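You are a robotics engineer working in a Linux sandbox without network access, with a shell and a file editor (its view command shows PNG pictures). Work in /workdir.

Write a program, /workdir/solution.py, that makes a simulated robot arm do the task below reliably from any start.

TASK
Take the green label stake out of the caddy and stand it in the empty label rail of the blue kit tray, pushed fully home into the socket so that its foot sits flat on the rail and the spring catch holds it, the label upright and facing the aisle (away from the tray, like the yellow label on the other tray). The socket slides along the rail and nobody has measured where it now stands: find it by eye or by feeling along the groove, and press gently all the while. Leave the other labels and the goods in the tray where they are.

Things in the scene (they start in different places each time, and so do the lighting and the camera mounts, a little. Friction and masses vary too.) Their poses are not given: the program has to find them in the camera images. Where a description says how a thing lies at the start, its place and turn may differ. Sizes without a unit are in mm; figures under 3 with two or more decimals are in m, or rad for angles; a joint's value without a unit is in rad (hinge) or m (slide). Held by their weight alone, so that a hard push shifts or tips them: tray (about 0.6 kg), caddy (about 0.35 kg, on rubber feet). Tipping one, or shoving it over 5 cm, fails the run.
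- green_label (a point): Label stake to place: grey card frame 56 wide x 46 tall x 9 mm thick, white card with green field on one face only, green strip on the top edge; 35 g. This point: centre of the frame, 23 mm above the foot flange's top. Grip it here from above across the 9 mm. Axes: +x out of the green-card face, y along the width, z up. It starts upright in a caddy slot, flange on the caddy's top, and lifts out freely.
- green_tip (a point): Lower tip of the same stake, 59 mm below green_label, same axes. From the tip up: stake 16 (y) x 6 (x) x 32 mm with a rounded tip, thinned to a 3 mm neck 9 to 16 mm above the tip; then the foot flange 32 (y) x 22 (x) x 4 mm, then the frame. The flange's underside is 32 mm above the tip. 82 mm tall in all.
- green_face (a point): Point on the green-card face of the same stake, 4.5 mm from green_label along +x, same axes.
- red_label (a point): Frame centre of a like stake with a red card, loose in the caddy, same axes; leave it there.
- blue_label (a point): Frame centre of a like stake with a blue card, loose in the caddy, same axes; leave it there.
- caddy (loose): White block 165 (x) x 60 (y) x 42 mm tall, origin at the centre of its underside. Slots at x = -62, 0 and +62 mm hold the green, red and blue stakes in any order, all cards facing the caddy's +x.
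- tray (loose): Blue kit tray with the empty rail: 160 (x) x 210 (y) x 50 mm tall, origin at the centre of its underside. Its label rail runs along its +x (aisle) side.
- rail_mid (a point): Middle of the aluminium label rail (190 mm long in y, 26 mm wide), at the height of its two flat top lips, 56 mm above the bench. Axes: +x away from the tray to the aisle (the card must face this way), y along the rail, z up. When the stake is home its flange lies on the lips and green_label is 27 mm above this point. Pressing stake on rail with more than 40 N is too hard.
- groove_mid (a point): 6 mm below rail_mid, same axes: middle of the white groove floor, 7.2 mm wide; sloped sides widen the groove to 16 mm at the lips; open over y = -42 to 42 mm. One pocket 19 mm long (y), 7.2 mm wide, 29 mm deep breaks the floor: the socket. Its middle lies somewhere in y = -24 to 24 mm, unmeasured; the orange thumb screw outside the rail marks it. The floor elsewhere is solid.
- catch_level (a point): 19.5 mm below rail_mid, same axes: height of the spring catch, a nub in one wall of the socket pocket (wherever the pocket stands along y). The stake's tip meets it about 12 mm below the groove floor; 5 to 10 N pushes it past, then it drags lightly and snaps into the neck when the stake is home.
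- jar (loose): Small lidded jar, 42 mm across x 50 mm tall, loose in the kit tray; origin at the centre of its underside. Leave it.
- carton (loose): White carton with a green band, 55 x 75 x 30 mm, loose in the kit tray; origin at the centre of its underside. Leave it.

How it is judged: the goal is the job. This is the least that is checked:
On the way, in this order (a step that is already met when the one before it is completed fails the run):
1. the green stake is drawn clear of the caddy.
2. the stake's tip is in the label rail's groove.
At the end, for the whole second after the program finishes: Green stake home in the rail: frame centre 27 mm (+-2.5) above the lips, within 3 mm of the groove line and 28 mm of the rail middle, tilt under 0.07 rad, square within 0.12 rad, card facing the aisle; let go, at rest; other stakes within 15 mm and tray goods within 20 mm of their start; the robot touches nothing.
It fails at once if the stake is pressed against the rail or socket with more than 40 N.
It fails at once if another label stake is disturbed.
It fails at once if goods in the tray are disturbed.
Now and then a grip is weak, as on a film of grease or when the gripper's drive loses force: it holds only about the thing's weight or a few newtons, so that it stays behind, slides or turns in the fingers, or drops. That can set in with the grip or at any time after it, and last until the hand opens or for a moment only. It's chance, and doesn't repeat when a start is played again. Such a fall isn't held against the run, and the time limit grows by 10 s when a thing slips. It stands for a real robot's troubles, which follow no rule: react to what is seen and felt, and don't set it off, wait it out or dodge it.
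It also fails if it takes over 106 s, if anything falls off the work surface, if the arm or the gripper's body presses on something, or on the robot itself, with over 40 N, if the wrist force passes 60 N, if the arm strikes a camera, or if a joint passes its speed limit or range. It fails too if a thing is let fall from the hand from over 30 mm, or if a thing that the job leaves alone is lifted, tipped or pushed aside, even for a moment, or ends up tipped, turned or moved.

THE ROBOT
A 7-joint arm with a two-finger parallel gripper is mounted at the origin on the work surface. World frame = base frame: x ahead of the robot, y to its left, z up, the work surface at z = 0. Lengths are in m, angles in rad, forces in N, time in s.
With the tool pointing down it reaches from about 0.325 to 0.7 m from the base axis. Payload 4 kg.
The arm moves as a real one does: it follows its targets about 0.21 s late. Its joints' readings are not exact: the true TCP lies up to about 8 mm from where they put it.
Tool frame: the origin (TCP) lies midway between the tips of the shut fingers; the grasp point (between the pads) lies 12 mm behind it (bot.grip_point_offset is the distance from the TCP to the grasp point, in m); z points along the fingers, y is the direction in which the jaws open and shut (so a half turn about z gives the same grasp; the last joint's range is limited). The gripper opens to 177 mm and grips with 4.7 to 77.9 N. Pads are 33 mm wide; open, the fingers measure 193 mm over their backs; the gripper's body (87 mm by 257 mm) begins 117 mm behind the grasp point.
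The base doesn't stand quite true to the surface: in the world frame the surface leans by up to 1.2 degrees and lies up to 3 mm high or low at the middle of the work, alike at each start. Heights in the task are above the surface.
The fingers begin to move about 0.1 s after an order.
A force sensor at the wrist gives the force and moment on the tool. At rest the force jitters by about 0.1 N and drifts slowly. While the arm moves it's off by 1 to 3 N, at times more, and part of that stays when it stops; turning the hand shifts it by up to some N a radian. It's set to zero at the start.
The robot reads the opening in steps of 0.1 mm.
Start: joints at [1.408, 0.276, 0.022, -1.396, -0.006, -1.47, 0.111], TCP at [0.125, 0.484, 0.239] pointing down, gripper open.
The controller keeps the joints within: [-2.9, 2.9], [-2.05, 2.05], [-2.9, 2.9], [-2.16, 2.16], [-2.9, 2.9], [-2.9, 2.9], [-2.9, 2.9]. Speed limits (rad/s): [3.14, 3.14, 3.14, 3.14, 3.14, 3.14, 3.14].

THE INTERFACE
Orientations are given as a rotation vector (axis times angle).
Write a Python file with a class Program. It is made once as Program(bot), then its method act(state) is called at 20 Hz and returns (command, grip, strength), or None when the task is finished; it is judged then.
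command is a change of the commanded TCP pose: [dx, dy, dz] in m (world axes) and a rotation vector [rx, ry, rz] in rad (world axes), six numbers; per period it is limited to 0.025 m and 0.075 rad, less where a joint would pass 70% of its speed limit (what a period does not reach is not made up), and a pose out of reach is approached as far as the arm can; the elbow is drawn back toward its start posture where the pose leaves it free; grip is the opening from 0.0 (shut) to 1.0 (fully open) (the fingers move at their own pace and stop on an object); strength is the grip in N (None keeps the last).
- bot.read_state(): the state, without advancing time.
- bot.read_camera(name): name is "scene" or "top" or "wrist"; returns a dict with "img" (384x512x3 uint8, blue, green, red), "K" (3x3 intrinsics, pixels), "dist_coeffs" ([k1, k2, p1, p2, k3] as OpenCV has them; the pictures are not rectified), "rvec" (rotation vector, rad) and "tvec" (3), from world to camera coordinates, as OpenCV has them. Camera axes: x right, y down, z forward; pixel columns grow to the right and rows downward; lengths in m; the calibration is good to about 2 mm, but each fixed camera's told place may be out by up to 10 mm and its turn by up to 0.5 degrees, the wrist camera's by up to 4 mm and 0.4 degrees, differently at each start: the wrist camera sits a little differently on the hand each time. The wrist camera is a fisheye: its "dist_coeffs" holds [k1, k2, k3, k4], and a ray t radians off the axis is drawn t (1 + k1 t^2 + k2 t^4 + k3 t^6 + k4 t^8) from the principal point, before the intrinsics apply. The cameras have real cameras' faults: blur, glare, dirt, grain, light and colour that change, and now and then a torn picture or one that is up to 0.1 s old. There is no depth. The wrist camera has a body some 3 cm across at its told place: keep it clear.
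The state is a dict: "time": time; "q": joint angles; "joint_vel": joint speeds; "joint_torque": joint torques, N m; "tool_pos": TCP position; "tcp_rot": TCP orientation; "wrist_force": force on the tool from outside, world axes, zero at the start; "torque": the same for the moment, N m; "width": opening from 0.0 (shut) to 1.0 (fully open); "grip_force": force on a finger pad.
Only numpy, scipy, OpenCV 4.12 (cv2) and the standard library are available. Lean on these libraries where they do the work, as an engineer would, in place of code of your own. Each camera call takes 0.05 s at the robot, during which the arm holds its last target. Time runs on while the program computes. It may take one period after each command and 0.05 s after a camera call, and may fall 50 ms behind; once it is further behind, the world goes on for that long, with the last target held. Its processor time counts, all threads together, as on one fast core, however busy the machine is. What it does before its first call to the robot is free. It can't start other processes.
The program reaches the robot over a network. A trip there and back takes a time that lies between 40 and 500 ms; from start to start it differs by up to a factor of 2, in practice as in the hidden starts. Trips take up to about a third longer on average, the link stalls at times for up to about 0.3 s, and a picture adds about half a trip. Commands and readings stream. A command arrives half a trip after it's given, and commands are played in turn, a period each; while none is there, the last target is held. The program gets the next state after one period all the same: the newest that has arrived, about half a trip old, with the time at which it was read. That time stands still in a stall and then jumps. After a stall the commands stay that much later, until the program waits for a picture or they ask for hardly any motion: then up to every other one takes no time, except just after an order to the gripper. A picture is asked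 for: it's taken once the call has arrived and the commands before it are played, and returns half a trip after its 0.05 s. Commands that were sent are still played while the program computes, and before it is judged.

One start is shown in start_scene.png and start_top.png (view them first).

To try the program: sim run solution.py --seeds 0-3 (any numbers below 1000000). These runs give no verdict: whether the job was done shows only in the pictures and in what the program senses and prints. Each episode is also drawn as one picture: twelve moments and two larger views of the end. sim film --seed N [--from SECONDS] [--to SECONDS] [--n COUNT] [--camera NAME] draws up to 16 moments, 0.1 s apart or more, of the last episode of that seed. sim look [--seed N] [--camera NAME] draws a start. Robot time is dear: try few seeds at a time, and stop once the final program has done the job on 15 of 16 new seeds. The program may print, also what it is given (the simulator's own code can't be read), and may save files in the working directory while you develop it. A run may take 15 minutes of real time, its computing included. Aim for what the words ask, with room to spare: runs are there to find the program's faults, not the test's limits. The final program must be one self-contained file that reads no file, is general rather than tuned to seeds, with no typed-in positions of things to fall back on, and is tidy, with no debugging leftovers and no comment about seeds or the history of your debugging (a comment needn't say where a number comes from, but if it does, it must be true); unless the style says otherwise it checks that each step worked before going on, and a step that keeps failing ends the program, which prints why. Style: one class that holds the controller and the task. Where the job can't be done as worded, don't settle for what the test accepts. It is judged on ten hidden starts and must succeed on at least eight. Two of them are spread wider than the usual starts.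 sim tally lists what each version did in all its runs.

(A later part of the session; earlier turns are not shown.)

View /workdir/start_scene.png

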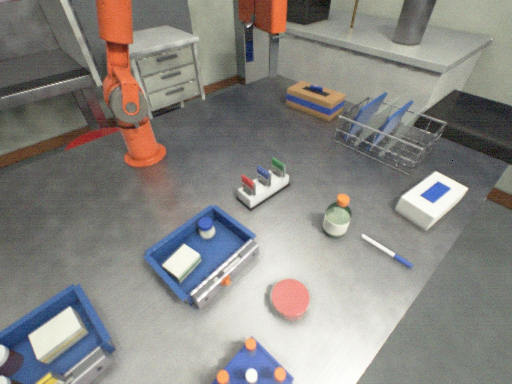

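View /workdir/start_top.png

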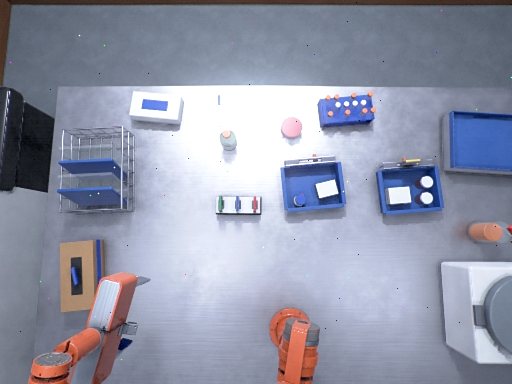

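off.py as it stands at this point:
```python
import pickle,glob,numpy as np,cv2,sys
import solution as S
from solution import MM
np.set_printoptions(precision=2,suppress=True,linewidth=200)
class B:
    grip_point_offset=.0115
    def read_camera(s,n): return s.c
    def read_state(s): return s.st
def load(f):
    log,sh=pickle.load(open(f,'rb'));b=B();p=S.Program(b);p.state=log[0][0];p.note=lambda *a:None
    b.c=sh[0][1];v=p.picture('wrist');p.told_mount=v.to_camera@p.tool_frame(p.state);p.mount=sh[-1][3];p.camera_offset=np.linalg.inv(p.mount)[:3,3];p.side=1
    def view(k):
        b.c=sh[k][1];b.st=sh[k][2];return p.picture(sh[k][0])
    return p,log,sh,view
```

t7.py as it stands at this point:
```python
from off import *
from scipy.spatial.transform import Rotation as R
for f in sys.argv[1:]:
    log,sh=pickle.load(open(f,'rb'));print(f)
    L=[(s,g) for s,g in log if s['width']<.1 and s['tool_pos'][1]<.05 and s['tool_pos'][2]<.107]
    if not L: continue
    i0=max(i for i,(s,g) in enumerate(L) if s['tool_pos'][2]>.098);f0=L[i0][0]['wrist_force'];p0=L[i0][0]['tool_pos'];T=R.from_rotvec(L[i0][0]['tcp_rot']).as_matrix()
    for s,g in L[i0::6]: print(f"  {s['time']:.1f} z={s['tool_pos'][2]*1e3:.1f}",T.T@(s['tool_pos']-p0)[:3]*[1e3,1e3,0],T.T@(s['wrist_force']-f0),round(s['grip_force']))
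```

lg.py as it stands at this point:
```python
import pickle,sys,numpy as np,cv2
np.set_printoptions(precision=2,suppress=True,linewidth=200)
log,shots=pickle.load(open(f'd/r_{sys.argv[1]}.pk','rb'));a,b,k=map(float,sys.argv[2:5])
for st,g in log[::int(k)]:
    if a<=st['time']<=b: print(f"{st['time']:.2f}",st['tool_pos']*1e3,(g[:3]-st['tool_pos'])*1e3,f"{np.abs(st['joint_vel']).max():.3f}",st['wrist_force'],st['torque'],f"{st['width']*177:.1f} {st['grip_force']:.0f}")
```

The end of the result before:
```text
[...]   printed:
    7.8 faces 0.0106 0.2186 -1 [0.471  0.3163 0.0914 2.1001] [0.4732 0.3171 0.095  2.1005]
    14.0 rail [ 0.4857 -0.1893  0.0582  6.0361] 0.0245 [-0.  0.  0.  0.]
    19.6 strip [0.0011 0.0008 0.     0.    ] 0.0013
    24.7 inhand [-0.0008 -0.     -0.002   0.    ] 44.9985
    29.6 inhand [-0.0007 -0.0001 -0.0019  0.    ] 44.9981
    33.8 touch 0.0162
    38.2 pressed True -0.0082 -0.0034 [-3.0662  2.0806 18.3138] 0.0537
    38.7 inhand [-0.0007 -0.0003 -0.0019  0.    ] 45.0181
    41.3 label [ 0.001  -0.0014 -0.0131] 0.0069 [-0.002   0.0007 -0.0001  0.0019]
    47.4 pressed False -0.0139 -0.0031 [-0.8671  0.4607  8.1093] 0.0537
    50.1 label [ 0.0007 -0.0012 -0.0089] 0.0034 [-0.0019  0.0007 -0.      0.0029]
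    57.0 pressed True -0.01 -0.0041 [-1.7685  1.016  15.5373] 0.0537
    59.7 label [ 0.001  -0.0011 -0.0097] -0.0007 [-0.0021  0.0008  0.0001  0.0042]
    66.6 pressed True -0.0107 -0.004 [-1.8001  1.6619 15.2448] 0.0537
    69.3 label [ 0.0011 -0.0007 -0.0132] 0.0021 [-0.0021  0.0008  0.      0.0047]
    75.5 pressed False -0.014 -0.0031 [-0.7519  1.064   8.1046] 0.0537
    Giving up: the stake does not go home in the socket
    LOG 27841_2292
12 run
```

```bash
cd /workdir; cat > t9.py <<'E'
from off import *
def nrm(im): im=im.astype(np.float32);return np.clip(im*255/np.percentile(im,99),0,255).astype(np.uint8).copy()
z=lambda i:cv2.resize(nrm(i[:300,130:400]),None,fx=2,fy=2,interpolation=cv2.INTER_CUBIC)
A=[]
p,log,sh,view=load('d/r_27793_30577.pk');A+=[z(s[1]['img']) for s in sh if s[2]['width']<.1][1:2];A+=[z(s[1]['img']) for s in sh if .35<s[2]['width']<.45][::2][:2]
p,log,sh,view=load('d/r_27841_2292.pk');A+=[z(s[1]['img']) for s in sh if .35<s[2]['width']<.45][::2][:2]
p,log,sh,view=load('d/r_27757_27081.pk');A+=[z(s[1]['img']) for s in sh if .35<s[2]['width']<.45][2:3]
cv2.imwrite('a.png',np.vstack([np.hstack(A[:3]),np.hstack(A[3:6])]))
E
python3 t9.py; python3 t7.py d/r_27700_21452.pk d/r_27744_25777.pk d/r_27785_29854.pk| cut -c1-90
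```

View /workdir/a.png

```text
d/r_27700_21452.pk
  30.8 z=98.2 [0. 0. 0.] [0. 0. 0.] 45
  31.1 z=96.1 [ 0.02 -0.04  0.  ] [-0.16  0.11 -0.3 ] 45
  31.4 z=94.2 [-0.01 -0.02  0.  ] [-0.37 -0.02 -0.29] 45
  31.7 z=92.2 [ 0.01 -0.02  0.  ] [-0.1   0.39 -0.41] 45
  32.0 z=90.2 [ 0.02 -0.03  0.  ] [-0.13  0.36 -0.18] 45
  32.3 z=88.3 [-0.   -0.02  0.  ] [-0.25  0.31 -0.3 ] 45
  32.6 z=86.3 [ 0.02 -0.02  0.  ] [-0.14 -0.27  0.03] 45
  32.9 z=84.3 [ 0.01 -0.02  0.  ] [-0.25 -0.12 -0.28] 45
  33.2 z=82.6 [-0.02  0.37  0.  ] [-0.02  0.82 -0.94] 45
  33.5 z=81.2 [-0.12  0.65  0.  ] [-0.03  1.23 -3.65] 45
  33.8 z=79.1 [0.03 0.21 0.  ] [-0.25  1.62 -3.52] 45
  34.1 z=76.9 [ 0.1  -0.16  0.  ] [-0.33  1.49 -2.32] 45
  34.4 z=75.0 [ 0.01 -0.14  0.  ] [ 0.05  1.07 -2.58] 45
  34.7 z=72.9 [-0.03 -0.14  0.  ] [ 0.01  1.2  -1.39] 45
  35.0 z=70.6 [ 0.09 -0.69  0.  ] [-0.23  0.24 -0.42] 45
  35.3 z=69.5 [-0.16 -0.7   0.  ] [-0.07 -0.08 -4.3 ] 45
  35.6 z=69.1 [-0.16 -0.11  0.  ] [ 0.64 -0.85 -9.73] 45
  35.9 z=69.0 [-0.16  0.02  0.  ] [  1.25  -1.4  -12.66] 45
  36.2 z=69.0 [-0.17  0.07  0.  ] [  1.52  -1.73 -14.02] 45
  36.5 z=69.0 [-0.17  0.11  0.  ] [  1.78  -2.02 -15.  ] 45
  37.2 z=69.1 [-0.16 -0.16  0.  ] [  0.6   -0.36 -12.23] 45
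d/r_27744_25777.pk
  33.5 z=98.4 [0. 0. 0.] [0. 0. 0.] 45
  33.8 z=96.7 [ 0.  -0.1  0. ] [-0.19  0.15 -0.01] 45
  34.0 z=95.3 [-0.01 -0.12  0.  ] [-0.45  0.25 -0.24] 45
  34.4 z=93.7 [-0.   -0.13  0.  ] [-0.19 -0.17 -0.27] 45
  34.6 z=92.2 [-0.01 -0.12  0.  ] [-0.16  0.01  0.13] 45
  35.0 z=90.6 [ 0.   -0.12  0.  ] [ 0.09  0.04 -0.3 ] 45
  35.2 z=89.1 [-0.01 -0.11  0.  ] [ 0.33  0.04 -0.11] 45
  35.5 z=87.5 [-0.01 -0.12  0.  ] [ 0.05 -0.03 -0.16] 45
  35.9 z=86.0 [-0.01 -0.13  0.  ] [-0.13  0.08 -0.3 ] 45
  36.1 z=84.5 [-0.01 -0.11  0.  ] [-0.63  0.16 -0.02] 45
  36.5 z=82.9 [-0.01 -0.12  0.  ] [-0.26  0.07  0.02] 45
  36.8 z=81.7 [-0.04  0.37  0.  ] [-0.18  1.01 -1.21] 45
  37.0 z=80.6 [-0.09  0.62  0.  ] [-0.04  1.42 -3.12] 45
  37.4 z=78.6 [-0.09 -0.04  0.  ] [-0.25  1.77 -2.8 ] 45
  37.6 z=77.3 [ 0.01 -0.27  0.  ] [ 0.12  1.73 -2.12] 45
  38.0 z=75.6 [ 0.06 -0.32  0.  ] [-0.45  1.15 -2.17] 45
  38.2 z=74.2 [ 0.05 -0.32  0.  ] [-0.15  0.42 -1.95] 45
  38.5 z=72.6 [ 0.  -0.3  0. ] [-0.15  0.4  -1.88] 45
  38.9 z=70.5 [ 0.08 -0.51  0.  ] [-0.46  1.14  0.78] 45
  39.1 z=69.4 [-0.05 -0.58  0.  ] [ 0.02 -0.   -0.49] 45
  39.5 z=68.6 [-0.11 -0.6   0.  ] [ 0.36 -0.45 -4.95] 45
  39.8 z=68.4 [-0.13 -0.19  0.  ] [ 0.53 -1.7  -9.79] 45
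  40.0 z=68.3 [-0.12 -0.07  0.  ] [  0.65  -2.22 -12.47] 45
  40.4 z=68.3 [-0.13 -0.02  0.  ] [  0.79  -2.44 -14.07] 45
  40.6 z=68.2 [-0.14  0.04  0.  ] [  0.89  -2.92 -15.53] 45
  41.5 z=68.3 [-0.14 -0.17  0.  ] [  0.96  -1.02 -13.19] 45
d/r_27785_29854.pk
  38.2 z=98.1 [0. 0. 0.] [0. 0. 0.] 45
  38.5 z=96.9 [ 0.03 -0.1   0.  ] [-0.05 -0.12 -0.42] 45
  38.8 z=95.3 [ 0.02 -0.12  0.  ] [-0.36 -0.22  0.01] 45
  39.1 z=94.0 [ 0.03 -0.12  0.  ] [-0.63 -0.54 -0.04] 45
  39.4 z=92.5 [ 0.03 -0.15  0.  ] [-0.62 -0.26 -0.31] 45
  39.7 z=91.1 [ 0.04 -0.38  0.  ] [-0.45 -0.12 -0.37] 45
  40.0 z=89.6 [ 0.07 -0.38  0.  ] [ 0.05 -0.44 -0.08] 45
  40.3 z=88.2 [ 0.07 -0.38  0.  ] [ 0.06 -0.67 -0.37] 45
  40.6 z=86.8 [ 0.08 -0.38  0.  ] [-0.02 -0.49 -0.49] 45
  40.9 z=85.4 [ 0.07 -0.39  0.  ] [ 0.05 -0.27 -0.45] 45
  41.2 z=83.9 [ 0.01 -0.3   0.  ] [ 0.01 -0.38 -0.24] 45
  41.5 z=82.4 [ 0.   -0.26  0.  ] [ 0.2  -0.63 -0.05] 45
  41.8 z=81.2 [-0.02 -0.21  0.  ] [ 0.04 -1.29 -1.88] 45
  42.1 z=80.2 [-0.21 -0.15  0.  ] [ 0.36 -2.11 -4.72] 45
  42.4 z=78.4 [-0.27 -0.13  0.  ] [-0.29 -1.5  -3.86] 45
  42.7 z=77.2 [-0.18 -0.2   0.  ] [-0.62 -1.9  -3.29] 45
  43.0 z=75.3 [-0.04 -0.25  0.  ] [-0.62 -1.99 -2.89] 45
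  43.3 z=74.5 [ 0.   -0.25  0.  ] [-0.49 -2.06 -3.07] 45
  43.6 z=72.4 [ 0.08 -0.25  0.  ] [-0.46 -2.12 -3.1 ] 45
  43.9 z=71.0 [ 0.16 -0.26  0.  ] [-0.52 -1.95 -0.44] 45
  44.2 z=69.4 [ 0.25 -0.3   0.  ] [-0.16 -1.93 -0.4 ] 45
  44.5 z=68.5 [ 0.02 -0.14  0.  ] [ 0.44 -2.65 -3.46] 45
  44.8 z=68.1 [-0.01  0.6   0.  ] [ 0.75 -2.9  -8.23] 45
  45.1 z=68.0 [-0.03  0.74  0.  ] [  1.4   -3.42 -11.47] 45
  45.4 z=67.9 [-0.03  0.82  0.  ] [  1.57  -3.74 -13.19] 45
  45.7 z=67.9 [-0.04  0.86  0.  ] [  1.61  -4.02 -14.64] 45
  46.6 z=67.9 [-0.03  0.72  0.  ] [  1.43  -2.89 -13.5 ] 45
  46.9 z=67.9 [-0.02  0.7   0.  ] [  1.19  -2.62 -13.14] 45
```

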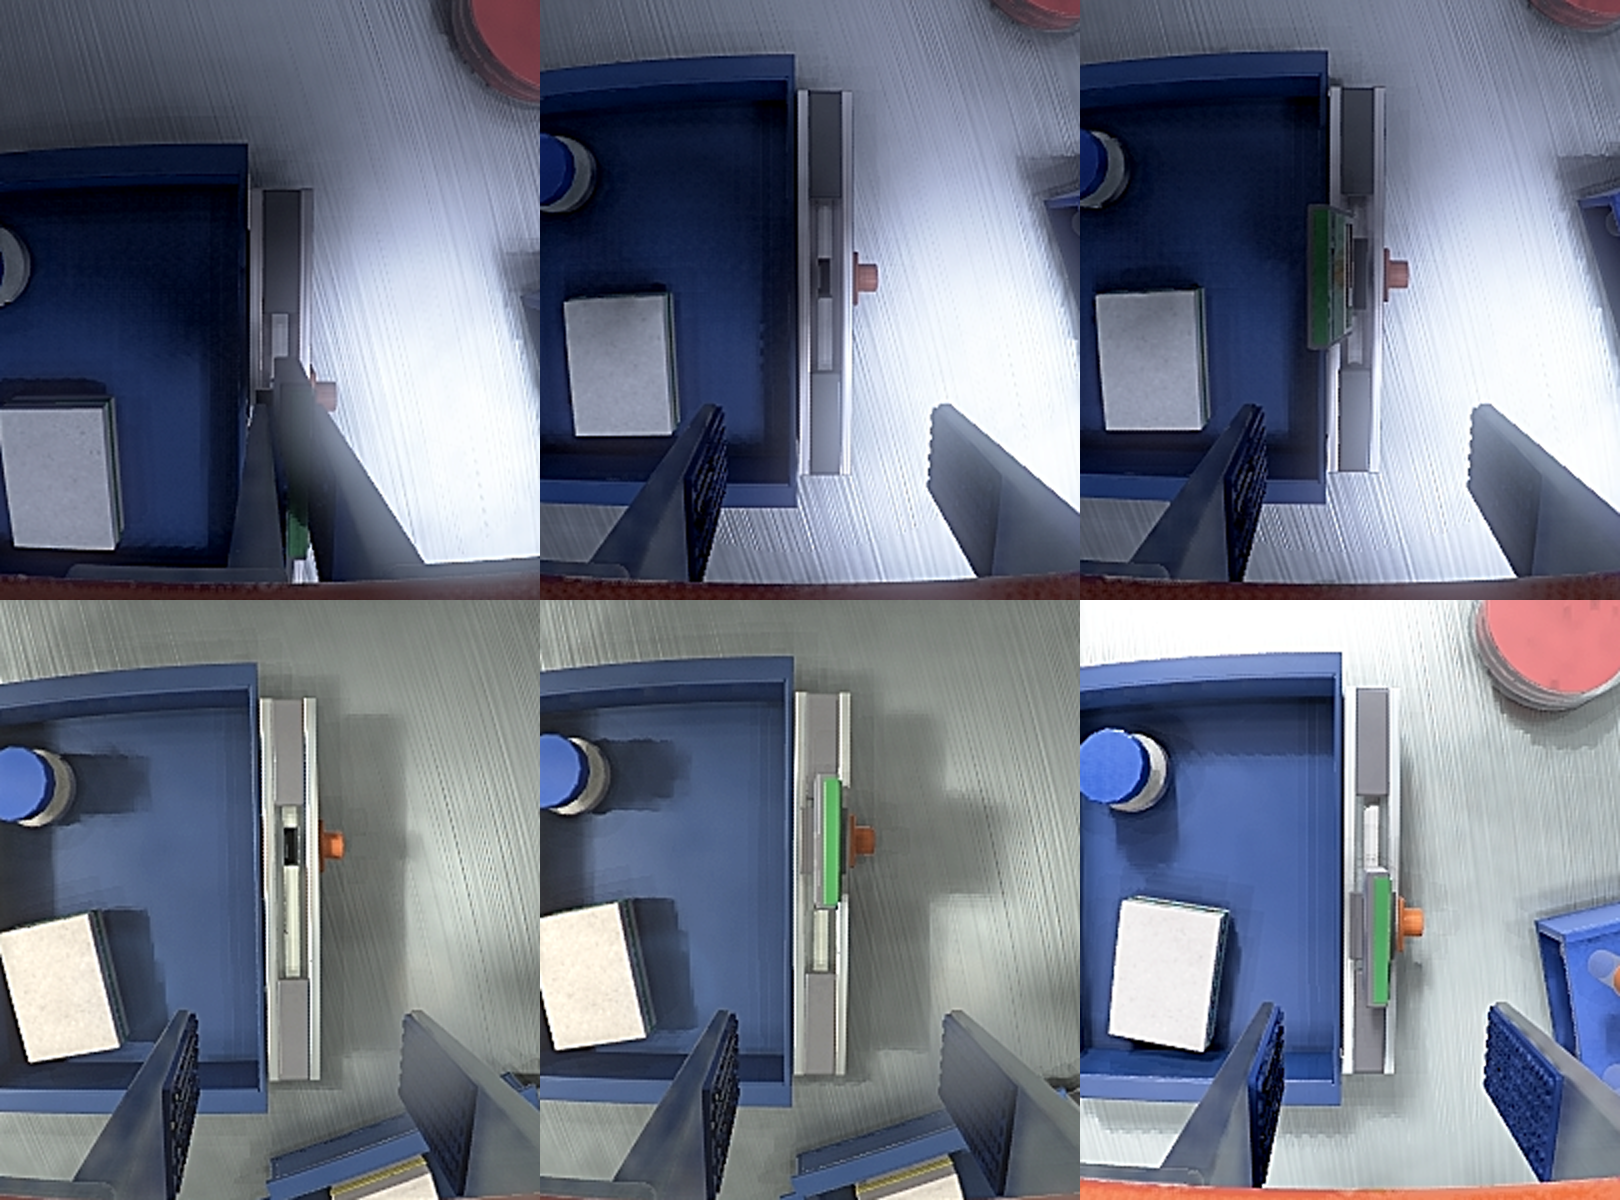

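```bash
cd /workdir; cat > t10.py <<'E'
from off import *
import re
txt=open('o1.txt').read().split('seed ')
def edges(p,rail_end=True,tray=115.3,inner=False):
    e=p.edge((-13,-90,0),(-13,90,0),(1,0,0),step=8)
    for s in(-1,1):
        for k in(-1,1): e+=p.edge((s*7.8,k*45,0),(s*7.8,k*92,0),(s,0,0),step=3)
        e+=p.edge((s*3.6,-36,-6),(s*3.6,36,-6),(-s,0,0),step=4)
        if rail_end: e+=p.edge((-12,s*95,0),(12,s*95,0),(0,s,0),step=1,either_way=True)
        if inner: e+=p.edge((-7,s*42,0),(7,s*42,0),(0,s,0),step=1,either_way=True)
        if tray: e+=p.edge((-20,s*tray,-6),(-100,s*tray,-6),(0,-s,0),'tray',step=3)
    return e
A=[]
for t in txt:
    m=re.search(r'LOG (\S+)',t);pr=re.search(r'pressed True (\S+)',t)
    if not m or not pr: continue
    rail=np.array(re.search(r' rail \[(.*?)\]',t)[1].split(),float);zt=rail[2]+float(pr[1])
    p,log,sh,view=load(f'd/r_{m[1]}.pk');k=[k for k,s in enumerate(sh) if .35<s[2]['width']<.45][0];v=view(k)
    g=rail.copy();g[2]=.052
    r=[p.fit(v,edges(p,*a),g,(0,.002,.008,0),0)[2]-zt for a in((True,115.3),(True,0),(False,115.3),(True,0,True))]
    print(t[:3],rail[:2],round(zt*1e3,1),round((rail[2]-zt)*1e3,1),np.array(r)*1e3, p.mount[:3,3]*1e3)
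    g[2]=zt
    im=p.sample(v,sh[k][1]['img'],g,np.arange(-34,14,.4)*MM,np.arange(-130,130,.2)*MM,0).astype(np.float32);im=np.clip(im*255/np.percentile(im,99),0,255).astype(np.uint8).copy()
    for y in(-95,-42,42,95):cv2.line(im,(650+y*5,70),(650+y*5,90),(0,0,255))
    for y in(-113,113):cv2.line(im,(650+y*5,0),(650+y*5,20),(0,0,255))
    A.append(im)
cv2.imwrite('a.png',np.vstack(A))
E
python3 t10.py
```

View /workdir/a.png

```text
7:  [ 0.68 -0.16] 52.2 2.2 [2.3  2.31 2.51 1.47] [ 15.27  21.17 233.06]
8:  [ 0.69 -0.12] 53.5 0.3 [ 0.02 -0.16  0.68  0.48] [ 15.11  21.75 233.63]
9:  [ 0.59 -0.1 ] 51.0 0.2 [0.02 0.39 1.6  0.51] [ 17.72  20.86 233.18]
10: [ 0.6  -0.14] 50.4 1.3 [0.88 0.62 4.23 0.54] [ 13.22  22.07 236.71]
11: [ 0.67 -0.15] 52.7 -0.6 [-0.79 -1.62  0.68 -1.18] [ 17.76  23.25 235.69]
12: [ 0.52 -0.15] 49.7 2.6 [2.35 3.24 2.69 2.93] [ 15.43  19.79 231.31]
13: [ 0.68 -0.08] 52.1 2.4 [2.37 3.72 1.32 3.66] [ 18.53  21.07 232.35]
14: [ 0.69 -0.06] 52.4 3.3 [3.35 2.18 4.29 2.86] [ 16.62  21.81 233.88]
16: [ 0.69 -0.02] 53.8 0.8 [ 0.84 -0.74  0.59 -0.65] [ 15.6   22.89 232.55]
17: [ 0.61 -0.13] 51.1 1.8 [2.   1.98 3.82 2.47] [ 15.66  19.3  231.17]
18: [ 0.49 -0.19] 50.0 8.2 [0.47 8.17 1.98 5.12] [ 16.61  23.5  232.29]
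```

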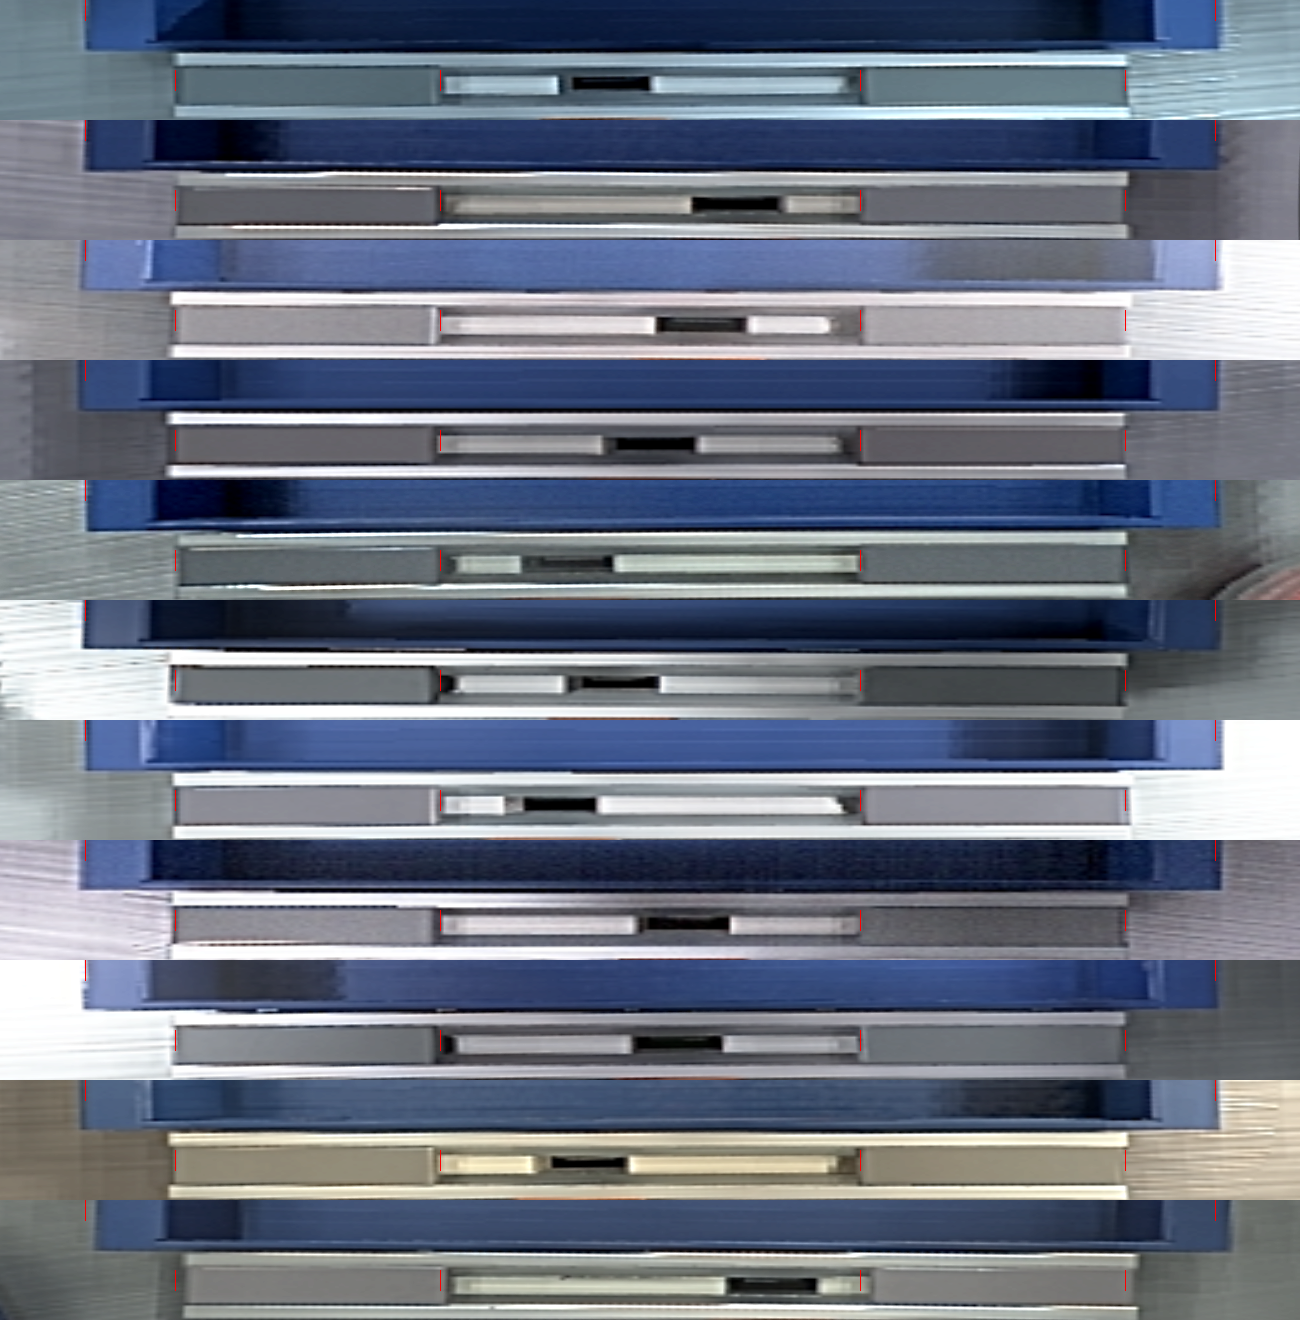

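```bash
cd /workdir; python3 lg.py 27701_21453 60.5 68 3; echo;  python3 lg.py 27750_26177 65.5 71.5 4; sim film --seed 10 --from 61 --to 68 --n 12 --camera wrist
```

```text
60.57 [ 591.25 -182.17  151.49] [ 6.8  41.28 -2.37] 0.168 [-0.99 -2.09  0.63] [-0.12  0.06 -0.02] 41.4 0
60.72 [ 595.73 -160.51  150.79] [ 2.33 19.62 -5.96] 0.236 [-1.01  0.27  0.11] [ 0.02  0.02 -0.02] 40.0 0
60.87 [ 598.26 -145.84  150.42] [ -0.21   4.95 -12.79] 0.086 [0.08 0.71 0.03] [ 0.07  0.01 -0.  ] 40.0 0
61.02 [ 598.73 -142.43  149.09] [ -0.67   1.55 -20.85] 0.043 [-0.64 -0.44 -0.06] [ 0.04  0.02 -0.01] 40.0 0
61.17 [ 599.07 -141.56  146.15] [ -1.02   0.67 -28.76] 0.087 [-0.13 -0.01  0.35] [ 0.02  0.02 -0.01] 40.0 0
61.32 [ 599.48 -141.41  140.76] [ -1.42   0.52 -34.94] 0.125 [0.61 0.04 0.83] [0.01 0.01 0.01] 40.0 0
61.47 [ 599.   -142.14  130.67] [ -0.95   1.25 -36.42] 0.153 [-0.16 -0.86  0.3 ] [ 0.02  0.02 -0.01] 40.0 0
61.62 [ 598.77 -142.55  119.29] [ -0.71   1.67 -35.89] 0.171 [-0.9  -0.29 -0.3 ] [ 0.01  0.02 -0.01] 40.0 0
61.77 [ 598.71 -142.22  107.51] [ -0.65   1.34 -33.5 ] 0.174 [-0.23  0.22 -0.18] [0.01 0.02 0.01] 40.0 0
61.92 [ 598.67 -142.08   95.96] [ -0.62   1.2  -29.15] 0.171 [ 0.28 -0.21 -0.07] [ 0.02  0.02 -0.01] 40.0 0
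62.07 [ 598.66 -142.     85.16] [ -0.61   1.11 -22.64] 0.153 [-0.44  0.01  0.22] [ 0.01  0.01 -0.01] 40.0 0
62.22 [ 598.63 -141.96   75.77] [ -0.58   1.08 -14.13] 0.126 [-0.12  0.05 -0.15] [ 0.02  0.01 -0.01] 40.0 0
62.37 [ 598.61 -141.94   68.49] [-0.56  1.05 -6.85] 0.088 [-0.42  0.06 -0.46] [ 0.02  0.01 -0.02] 40.0 0
62.52 [ 598.58 -141.95   64.03] [-0.53  1.06 -2.39] 0.043 [-0.4   0.24  0.04] [ 0.01  0.01 -0.01] 40.0 0
62.67 [ 598.66 -141.95   62.45] [-0.6   1.07 -0.81] 0.012 [-0.23 -0.09  0.06] [ 0.01  0.01 -0.  ] 40.0 0
62.82 [ 598.68 -141.96   62.05] [-0.79  1.36 -0.51] 0.004 [ 0.   -0.3   0.21] [0.02 0.02 0.  ] 40.0 0
62.97 [ 598.66 -141.97   61.91] [-1.23  2.16 -0.68] 0.002 [ 0.07 -0.18  0.08] [0.02 0.02 0.  ] 40.0 0
63.12 [ 598.64 -141.94   61.86] [-1.22  2.13 -0.63] 0.002 [ 0.02 -0.31  0.05] [0.02 0.02 0.  ] 40.0 0
63.27 [ 598.24 -141.49   61.34] [-0.81  1.68 -0.1 ] 0.016 [-0.11  0.21  0.02] [0.02 0.02 0.  ] 40.0 0
63.42 [ 597.92 -140.97   60.85] [-0.49  1.16  0.38] 0.006 [-0.09 -0.12  0.08] [0.02 0.02 0.01] 21.5 0
63.57 [ 598.02 -140.94   60.84] [-0.59  1.13 -0.61] 0.020 [-0.31  0.09  0.58] [0.01 0.   0.01] 8.9 45
63.72 [ 598.08 -140.94   60.83] [-0.65  1.13 -2.1 ] 0.003 [0.46 0.09 0.17] [-0.02 -0.15  0.  ] 9.0 7
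63.87 [ 598.06 -140.92   60.8 ] [-0.63  1.11 -3.14] 0.007 [ 0.42 -0.03  0.65] [-0.04 -0.17  0.  ] 9.0 4
64.02 [ 598.07 -140.87   60.33] [-0.64  1.06 -3.33] 0.017 [ 0.45 -0.55  0.68] [-0.02 -0.17 -0.01] 9.0 4
64.17 [ 598.08 -140.87   59.71] [-0.65  1.06 -3.35] 0.017 [ 0.2  -0.08  0.67] [-0.   -0.09 -0.01] 9.0 4
64.32 [ 598.09 -140.89   59.2 ] [-0.66  1.08 -3.49] 0.011 [-0.48 -0.16  0.69] [ 0.03  0.01 -0.01] 9.0 4
64.47 [ 598.09 -140.9    58.03] [-0.66  1.09 -3.4 ] 0.012 [-0.37 -0.04  0.49] [ 0.01 -0.03 -0.01] 9.0 4
64.62 [ 598.1  -140.87   57.02] [-0.67  1.06 -3.47] 0.007 [-0.21 -0.1   0.99] [-0.   -0.06 -0.  ] 9.0 4
64.77 [ 598.1  -140.89   56.49] [-0.67  1.08 -3.16] 0.003 [-0.43  0.32  3.44] [ 0.1   0.03 -0.  ] 9.0 5
64.92 [ 598.02 -140.98   56.33] [-0.59  1.17 -3.23] 0.003 [-0.37  0.41  8.  ] [0.18 0.01 0.01] 9.0 5
65.07 [ 598.06 -141.12   56.25] [-0.63  1.31 -3.37] 0.007 [-0.7   0.52 10.29] [0.21 0.03 0.01] 9.1 5
65.22 [ 598.21 -141.26   56.18] [-0.78  1.45 -3.52] 0.003 [-0.95  0.61 11.56] [0.23 0.09 0.  ] 9.1 6
65.37 [ 598.32 -141.35   56.14] [-0.89  1.54 -3.71] 0.004 [-0.92  0.63 12.27] [0.24 0.12 0.01] 9.1 6
65.52 [ 598.41 -141.43   56.1 ] [-0.98  1.62 -3.74] 0.003 [-1.02  0.67 12.98] [0.24 0.15 0.01] 9.1 7
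65.67 [ 598.51 -141.5    56.07] [-1.08  1.69 -3.71] 0.003 [-1.05  0.54 13.71] [0.26 0.17 0.01] 9.2 7
65.82 [ 598.61 -141.59   56.04] [-1.18  1.78 -1.32] 0.002 [-0.94  0.54 14.21] [0.26 0.19 0.01] 9.3 7
65.97 [ 598.66 -141.64   56.04] [-1.23  1.83 -0.49] 0.002 [-1.11  0.46 14.46] [ 0.26  0.19 -0.  ] 9.4 7
66.12 [ 598.67 -141.65   56.04] [-1.24  1.84 -0.49] 0.001 [-0.99  0.45 14.5 ] [0.27 0.19 0.  ] 9.6 7
66.27 [ 599.15 -141.75   56.09] [-1.72  1.94 -0.54] 0.062 [-0.49 -0.39 14.73] [ 0.13  0.01 -0.01] 11.6 7
66.42 [ 600.28 -141.87   56.03] [-2.85  2.06  2.43] 0.027 [ 0.34 -0.63 10.  ] [ 0.05 -0.19 -0.02] 35.6 5
66.57 [ 600.36 -141.88   56.05] [-2.93  2.07 15.06] 0.005 [ 2.66 -0.79  9.37] [-0.06 -0.55 -0.  ] 39.8 5
66.72 [ 600.38 -141.88   56.05] [-2.95  2.07 32.5 ] 0.000 [ 2.74 -0.79  9.25] [-0.06 -0.6  -0.01] 39.9 5
66.87 [ 596.77 -141.16   56.18] [ 0.66  1.35 48.85] 0.180 [ 0.29  0.35 -0.41] [ 0.02 -0.01  0.  ] 40.0 0
67.02 [ 594.34 -140.89   66.9 ] [ 3.09  1.08 47.89] 0.179 [-0.71  0.42 -0.09] [-0.01  0.01 -0.01] 40.0 0
67.17 [ 598.1  -140.17   85.25] [-1.37 -3.83 33.31] 0.259 [-0.15 -0.49 -0.02] [0.02 0.02 0.  ] 40.0 0
67.32 [ 598.41 -140.17  101.71] [ -4.42 -20.39  28.72] 0.204 [-0.07 -0.31 -0.02] [ 0.01  0.01 -0.01] 40.0 0
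67.47 [ 598.28 -140.41  111.69] [ -7.37 -38.67  32.02] 0.110 [0.56 0.01 0.95] [ 0.04  0.01 -0.  ] 42.3 0
67.62 [ 597.02 -145.87  118.59] [ -7.56 -41.97  31.41] 0.151 [-0.37  0.76  0.01] [ 0.07  0.02 -0.  ] 65.9 0
67.77 [ 594.78 -160.89  129.75] [ -5.32 -26.95  20.25] 0.208 [ 0.26 -0.69  0.43] [0.02 0.01 0.  ] 69.8 0
67.92 [ 592.14 -177.76  141.6 ] [ -2.68 -10.09   8.4 ] 0.168 [-0.1  -0.15  0.49] [ 0.    0.02 -0.  ] 70.0 0

65.61 [ 518.46 -158.81  146.56] [ -0.88   0.95 -34.17] 0.083 [ 0.    0.01 -0.27] [ 0.01  0.01 -0.  ] 40.0 0
65.81 [ 518.99 -158.2   138.58] [ -1.42   0.34 -41.93] 0.139 [-0.35  0.44  0.26] [0.02 0.   0.  ] 40.0 0
66.01 [ 518.44 -158.99  124.43] [ -0.87   1.13 -42.35] 0.173 [-0.56  0.62 -0.26] [ 0.01 -0.    0.  ] 40.0 0
66.21 [ 518.23 -159.39  108.84] [ -0.65   1.53 -38.31] 0.185 [-0.17  0.07  0.21] [ 0.01 -0.01 -0.  ] 40.0 0
66.41 [ 518.2  -159.08   93.34] [ -0.63   1.22 -29.48] 0.177 [-0.94 -0.29 -0.02] [ 0.01  0.01 -0.  ] 40.0 0
66.61 [ 518.17 -158.98   79.61] [ -0.6    1.12 -16.67] 0.147 [-0.43 -0.11 -0.33] [0.03 0.01 0.01] 40.0 0
66.81 [ 518.13 -158.93   69.4 ] [-0.56  1.07 -6.46] 0.092 [-1.18  0.25  0.42] [0.01 0.   0.  ] 40.0 0
67.01 [ 518.13 -158.93   64.42] [-0.56  1.07 -1.48] 0.029 [-0.81  0.03  0.25] [ 0.02 -0.    0.02] 40.0 0
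67.21 [ 518.2  -158.95   63.39] [-0.78  1.37 -0.57] 0.005 [-0.84 -0.03  0.16] [ 0.03 -0.01  0.02] 40.0 0
67.41 [ 518.18 -158.93   63.2 ] [-1.23  2.16 -0.71] 0.003 [-0.96 -0.07  0.3 ] [ 0.02 -0.01  0.02] 40.0 0
67.61 [ 518.14 -158.92   63.13] [-1.18  2.15 -0.64] 0.004 [-0.71 -0.07  0.26] [ 0.02 -0.    0.01] 40.0 0
67.81 [ 517.6  -158.14   62.44] [-0.65  1.37  0.04] 0.009 [-0.27  0.31 -0.17] [0.   0.02 0.  ] 35.7 0
68.01 [ 517.86 -157.85   62.19] [-0.9   1.08 -0.7 ] 0.023 [ 0.28  0.09 -0.84] [-0.07 -0.33 -0.03] 8.9 45
68.21 [ 517.91 -157.87   62.23] [-0.96  1.1  -2.75] 0.006 [ 0.84 -0.06 -0.1 ] [-0.04 -0.31 -0.  ] 9.0 8
68.41 [ 517.85 -157.88   62.24] [-0.9   1.11 -3.48] 0.003 [ 0.62 -0.08 -0.1 ] [-0.04 -0.29  0.  ] 9.0 3
68.61 [ 517.57 -157.86   61.67] [-0.62  1.09 -3.21] 0.022 [ 0.53 -0.31  0.12] [-0.04 -0.29 -0.  ] 9.1 3
68.81 [ 517.68 -157.88   60.37] [-0.72  1.12 -3.49] 0.014 [ 0.19 -0.3   0.23] [-0.03 -0.29  0.01] 9.1 3
69.01 [ 517.67 -157.86   59.27] [-0.72  1.09 -3.11] 0.006 [ 0.66 -0.26  0.66] [-0.03 -0.34  0.01] 9.1 3
69.21 [ 517.65 -157.84   58.33] [-0.69  1.07 -3.32] 0.015 [ 0.51 -0.28  0.62] [-0.03 -0.35  0.01] 9.1 3
69.41 [ 517.61 -157.83   56.99] [-0.66  1.06 -3.13] 0.012 [ 0.87 -0.09  0.32] [-0.06 -0.38 -0.  ] 9.1 3
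69.61 [ 517.62 -157.84   56.05] [-0.67  1.07 -3.34] 0.012 [0.64 0.04 0.54] [-0.06 -0.41 -0.  ] 9.1 3
69.81 [ 517.65 -157.88   55.19] [-0.69  1.11 -3.2 ] 0.006 [0.01 0.13 3.85] [ 0.07 -0.25  0.01] 9.1 4
69.92 [ 517.68 -158.07   55.07] [-0.73  1.3  -3.39] 0.004 [-1.1   0.45  7.91] [ 0.18 -0.02  0.02] 9.1 4
70.21 [ 517.91 -158.35   54.9 ] [-0.96  1.58 -3.44] 0.003 [-1.01  0.86 12.8 ] [ 0.25 -0.03  0.01] 9.0 6
70.41 [ 518.02 -158.42   54.84] [-1.06  1.66 -3.38] 0.002 [-0.95  0.9  14.31] [ 0.28 -0.03  0.01] 9.0 7
70.61 [ 518.1 -158.5   54.8] [-1.14  1.73 -0.48] 0.001 [-0.96  0.78 15.41] [ 0.3  -0.05  0.01] 9.0 8
70.81 [ 518.12 -158.52   54.78] [-1.17  1.75 -0.46] 0.002 [-0.92  0.84 15.71] [ 0.32 -0.04  0.01] 9.0 8
71.01 [ 518.11 -158.54   54.78] [-1.15  1.78 -0.46] 0.001 [-0.79  0.73 15.72] [ 0.32 -0.04  0.01] 9.0 8
71.21 [ 515.67 -158.17   53.76] [1.29 1.4  1.33] 0.086 [-2.5   0.46  0.87] [0.03 0.32 0.01] 25.8 1
71.41 [ 517.19 -157.97   53.71] [-0.24  1.2  16.17] 0.019 [-0.57  0.21  0.23] [ 0.05 -0.01  0.01] 39.8 0
picture: /workdir/pics/part_0_10.png
```

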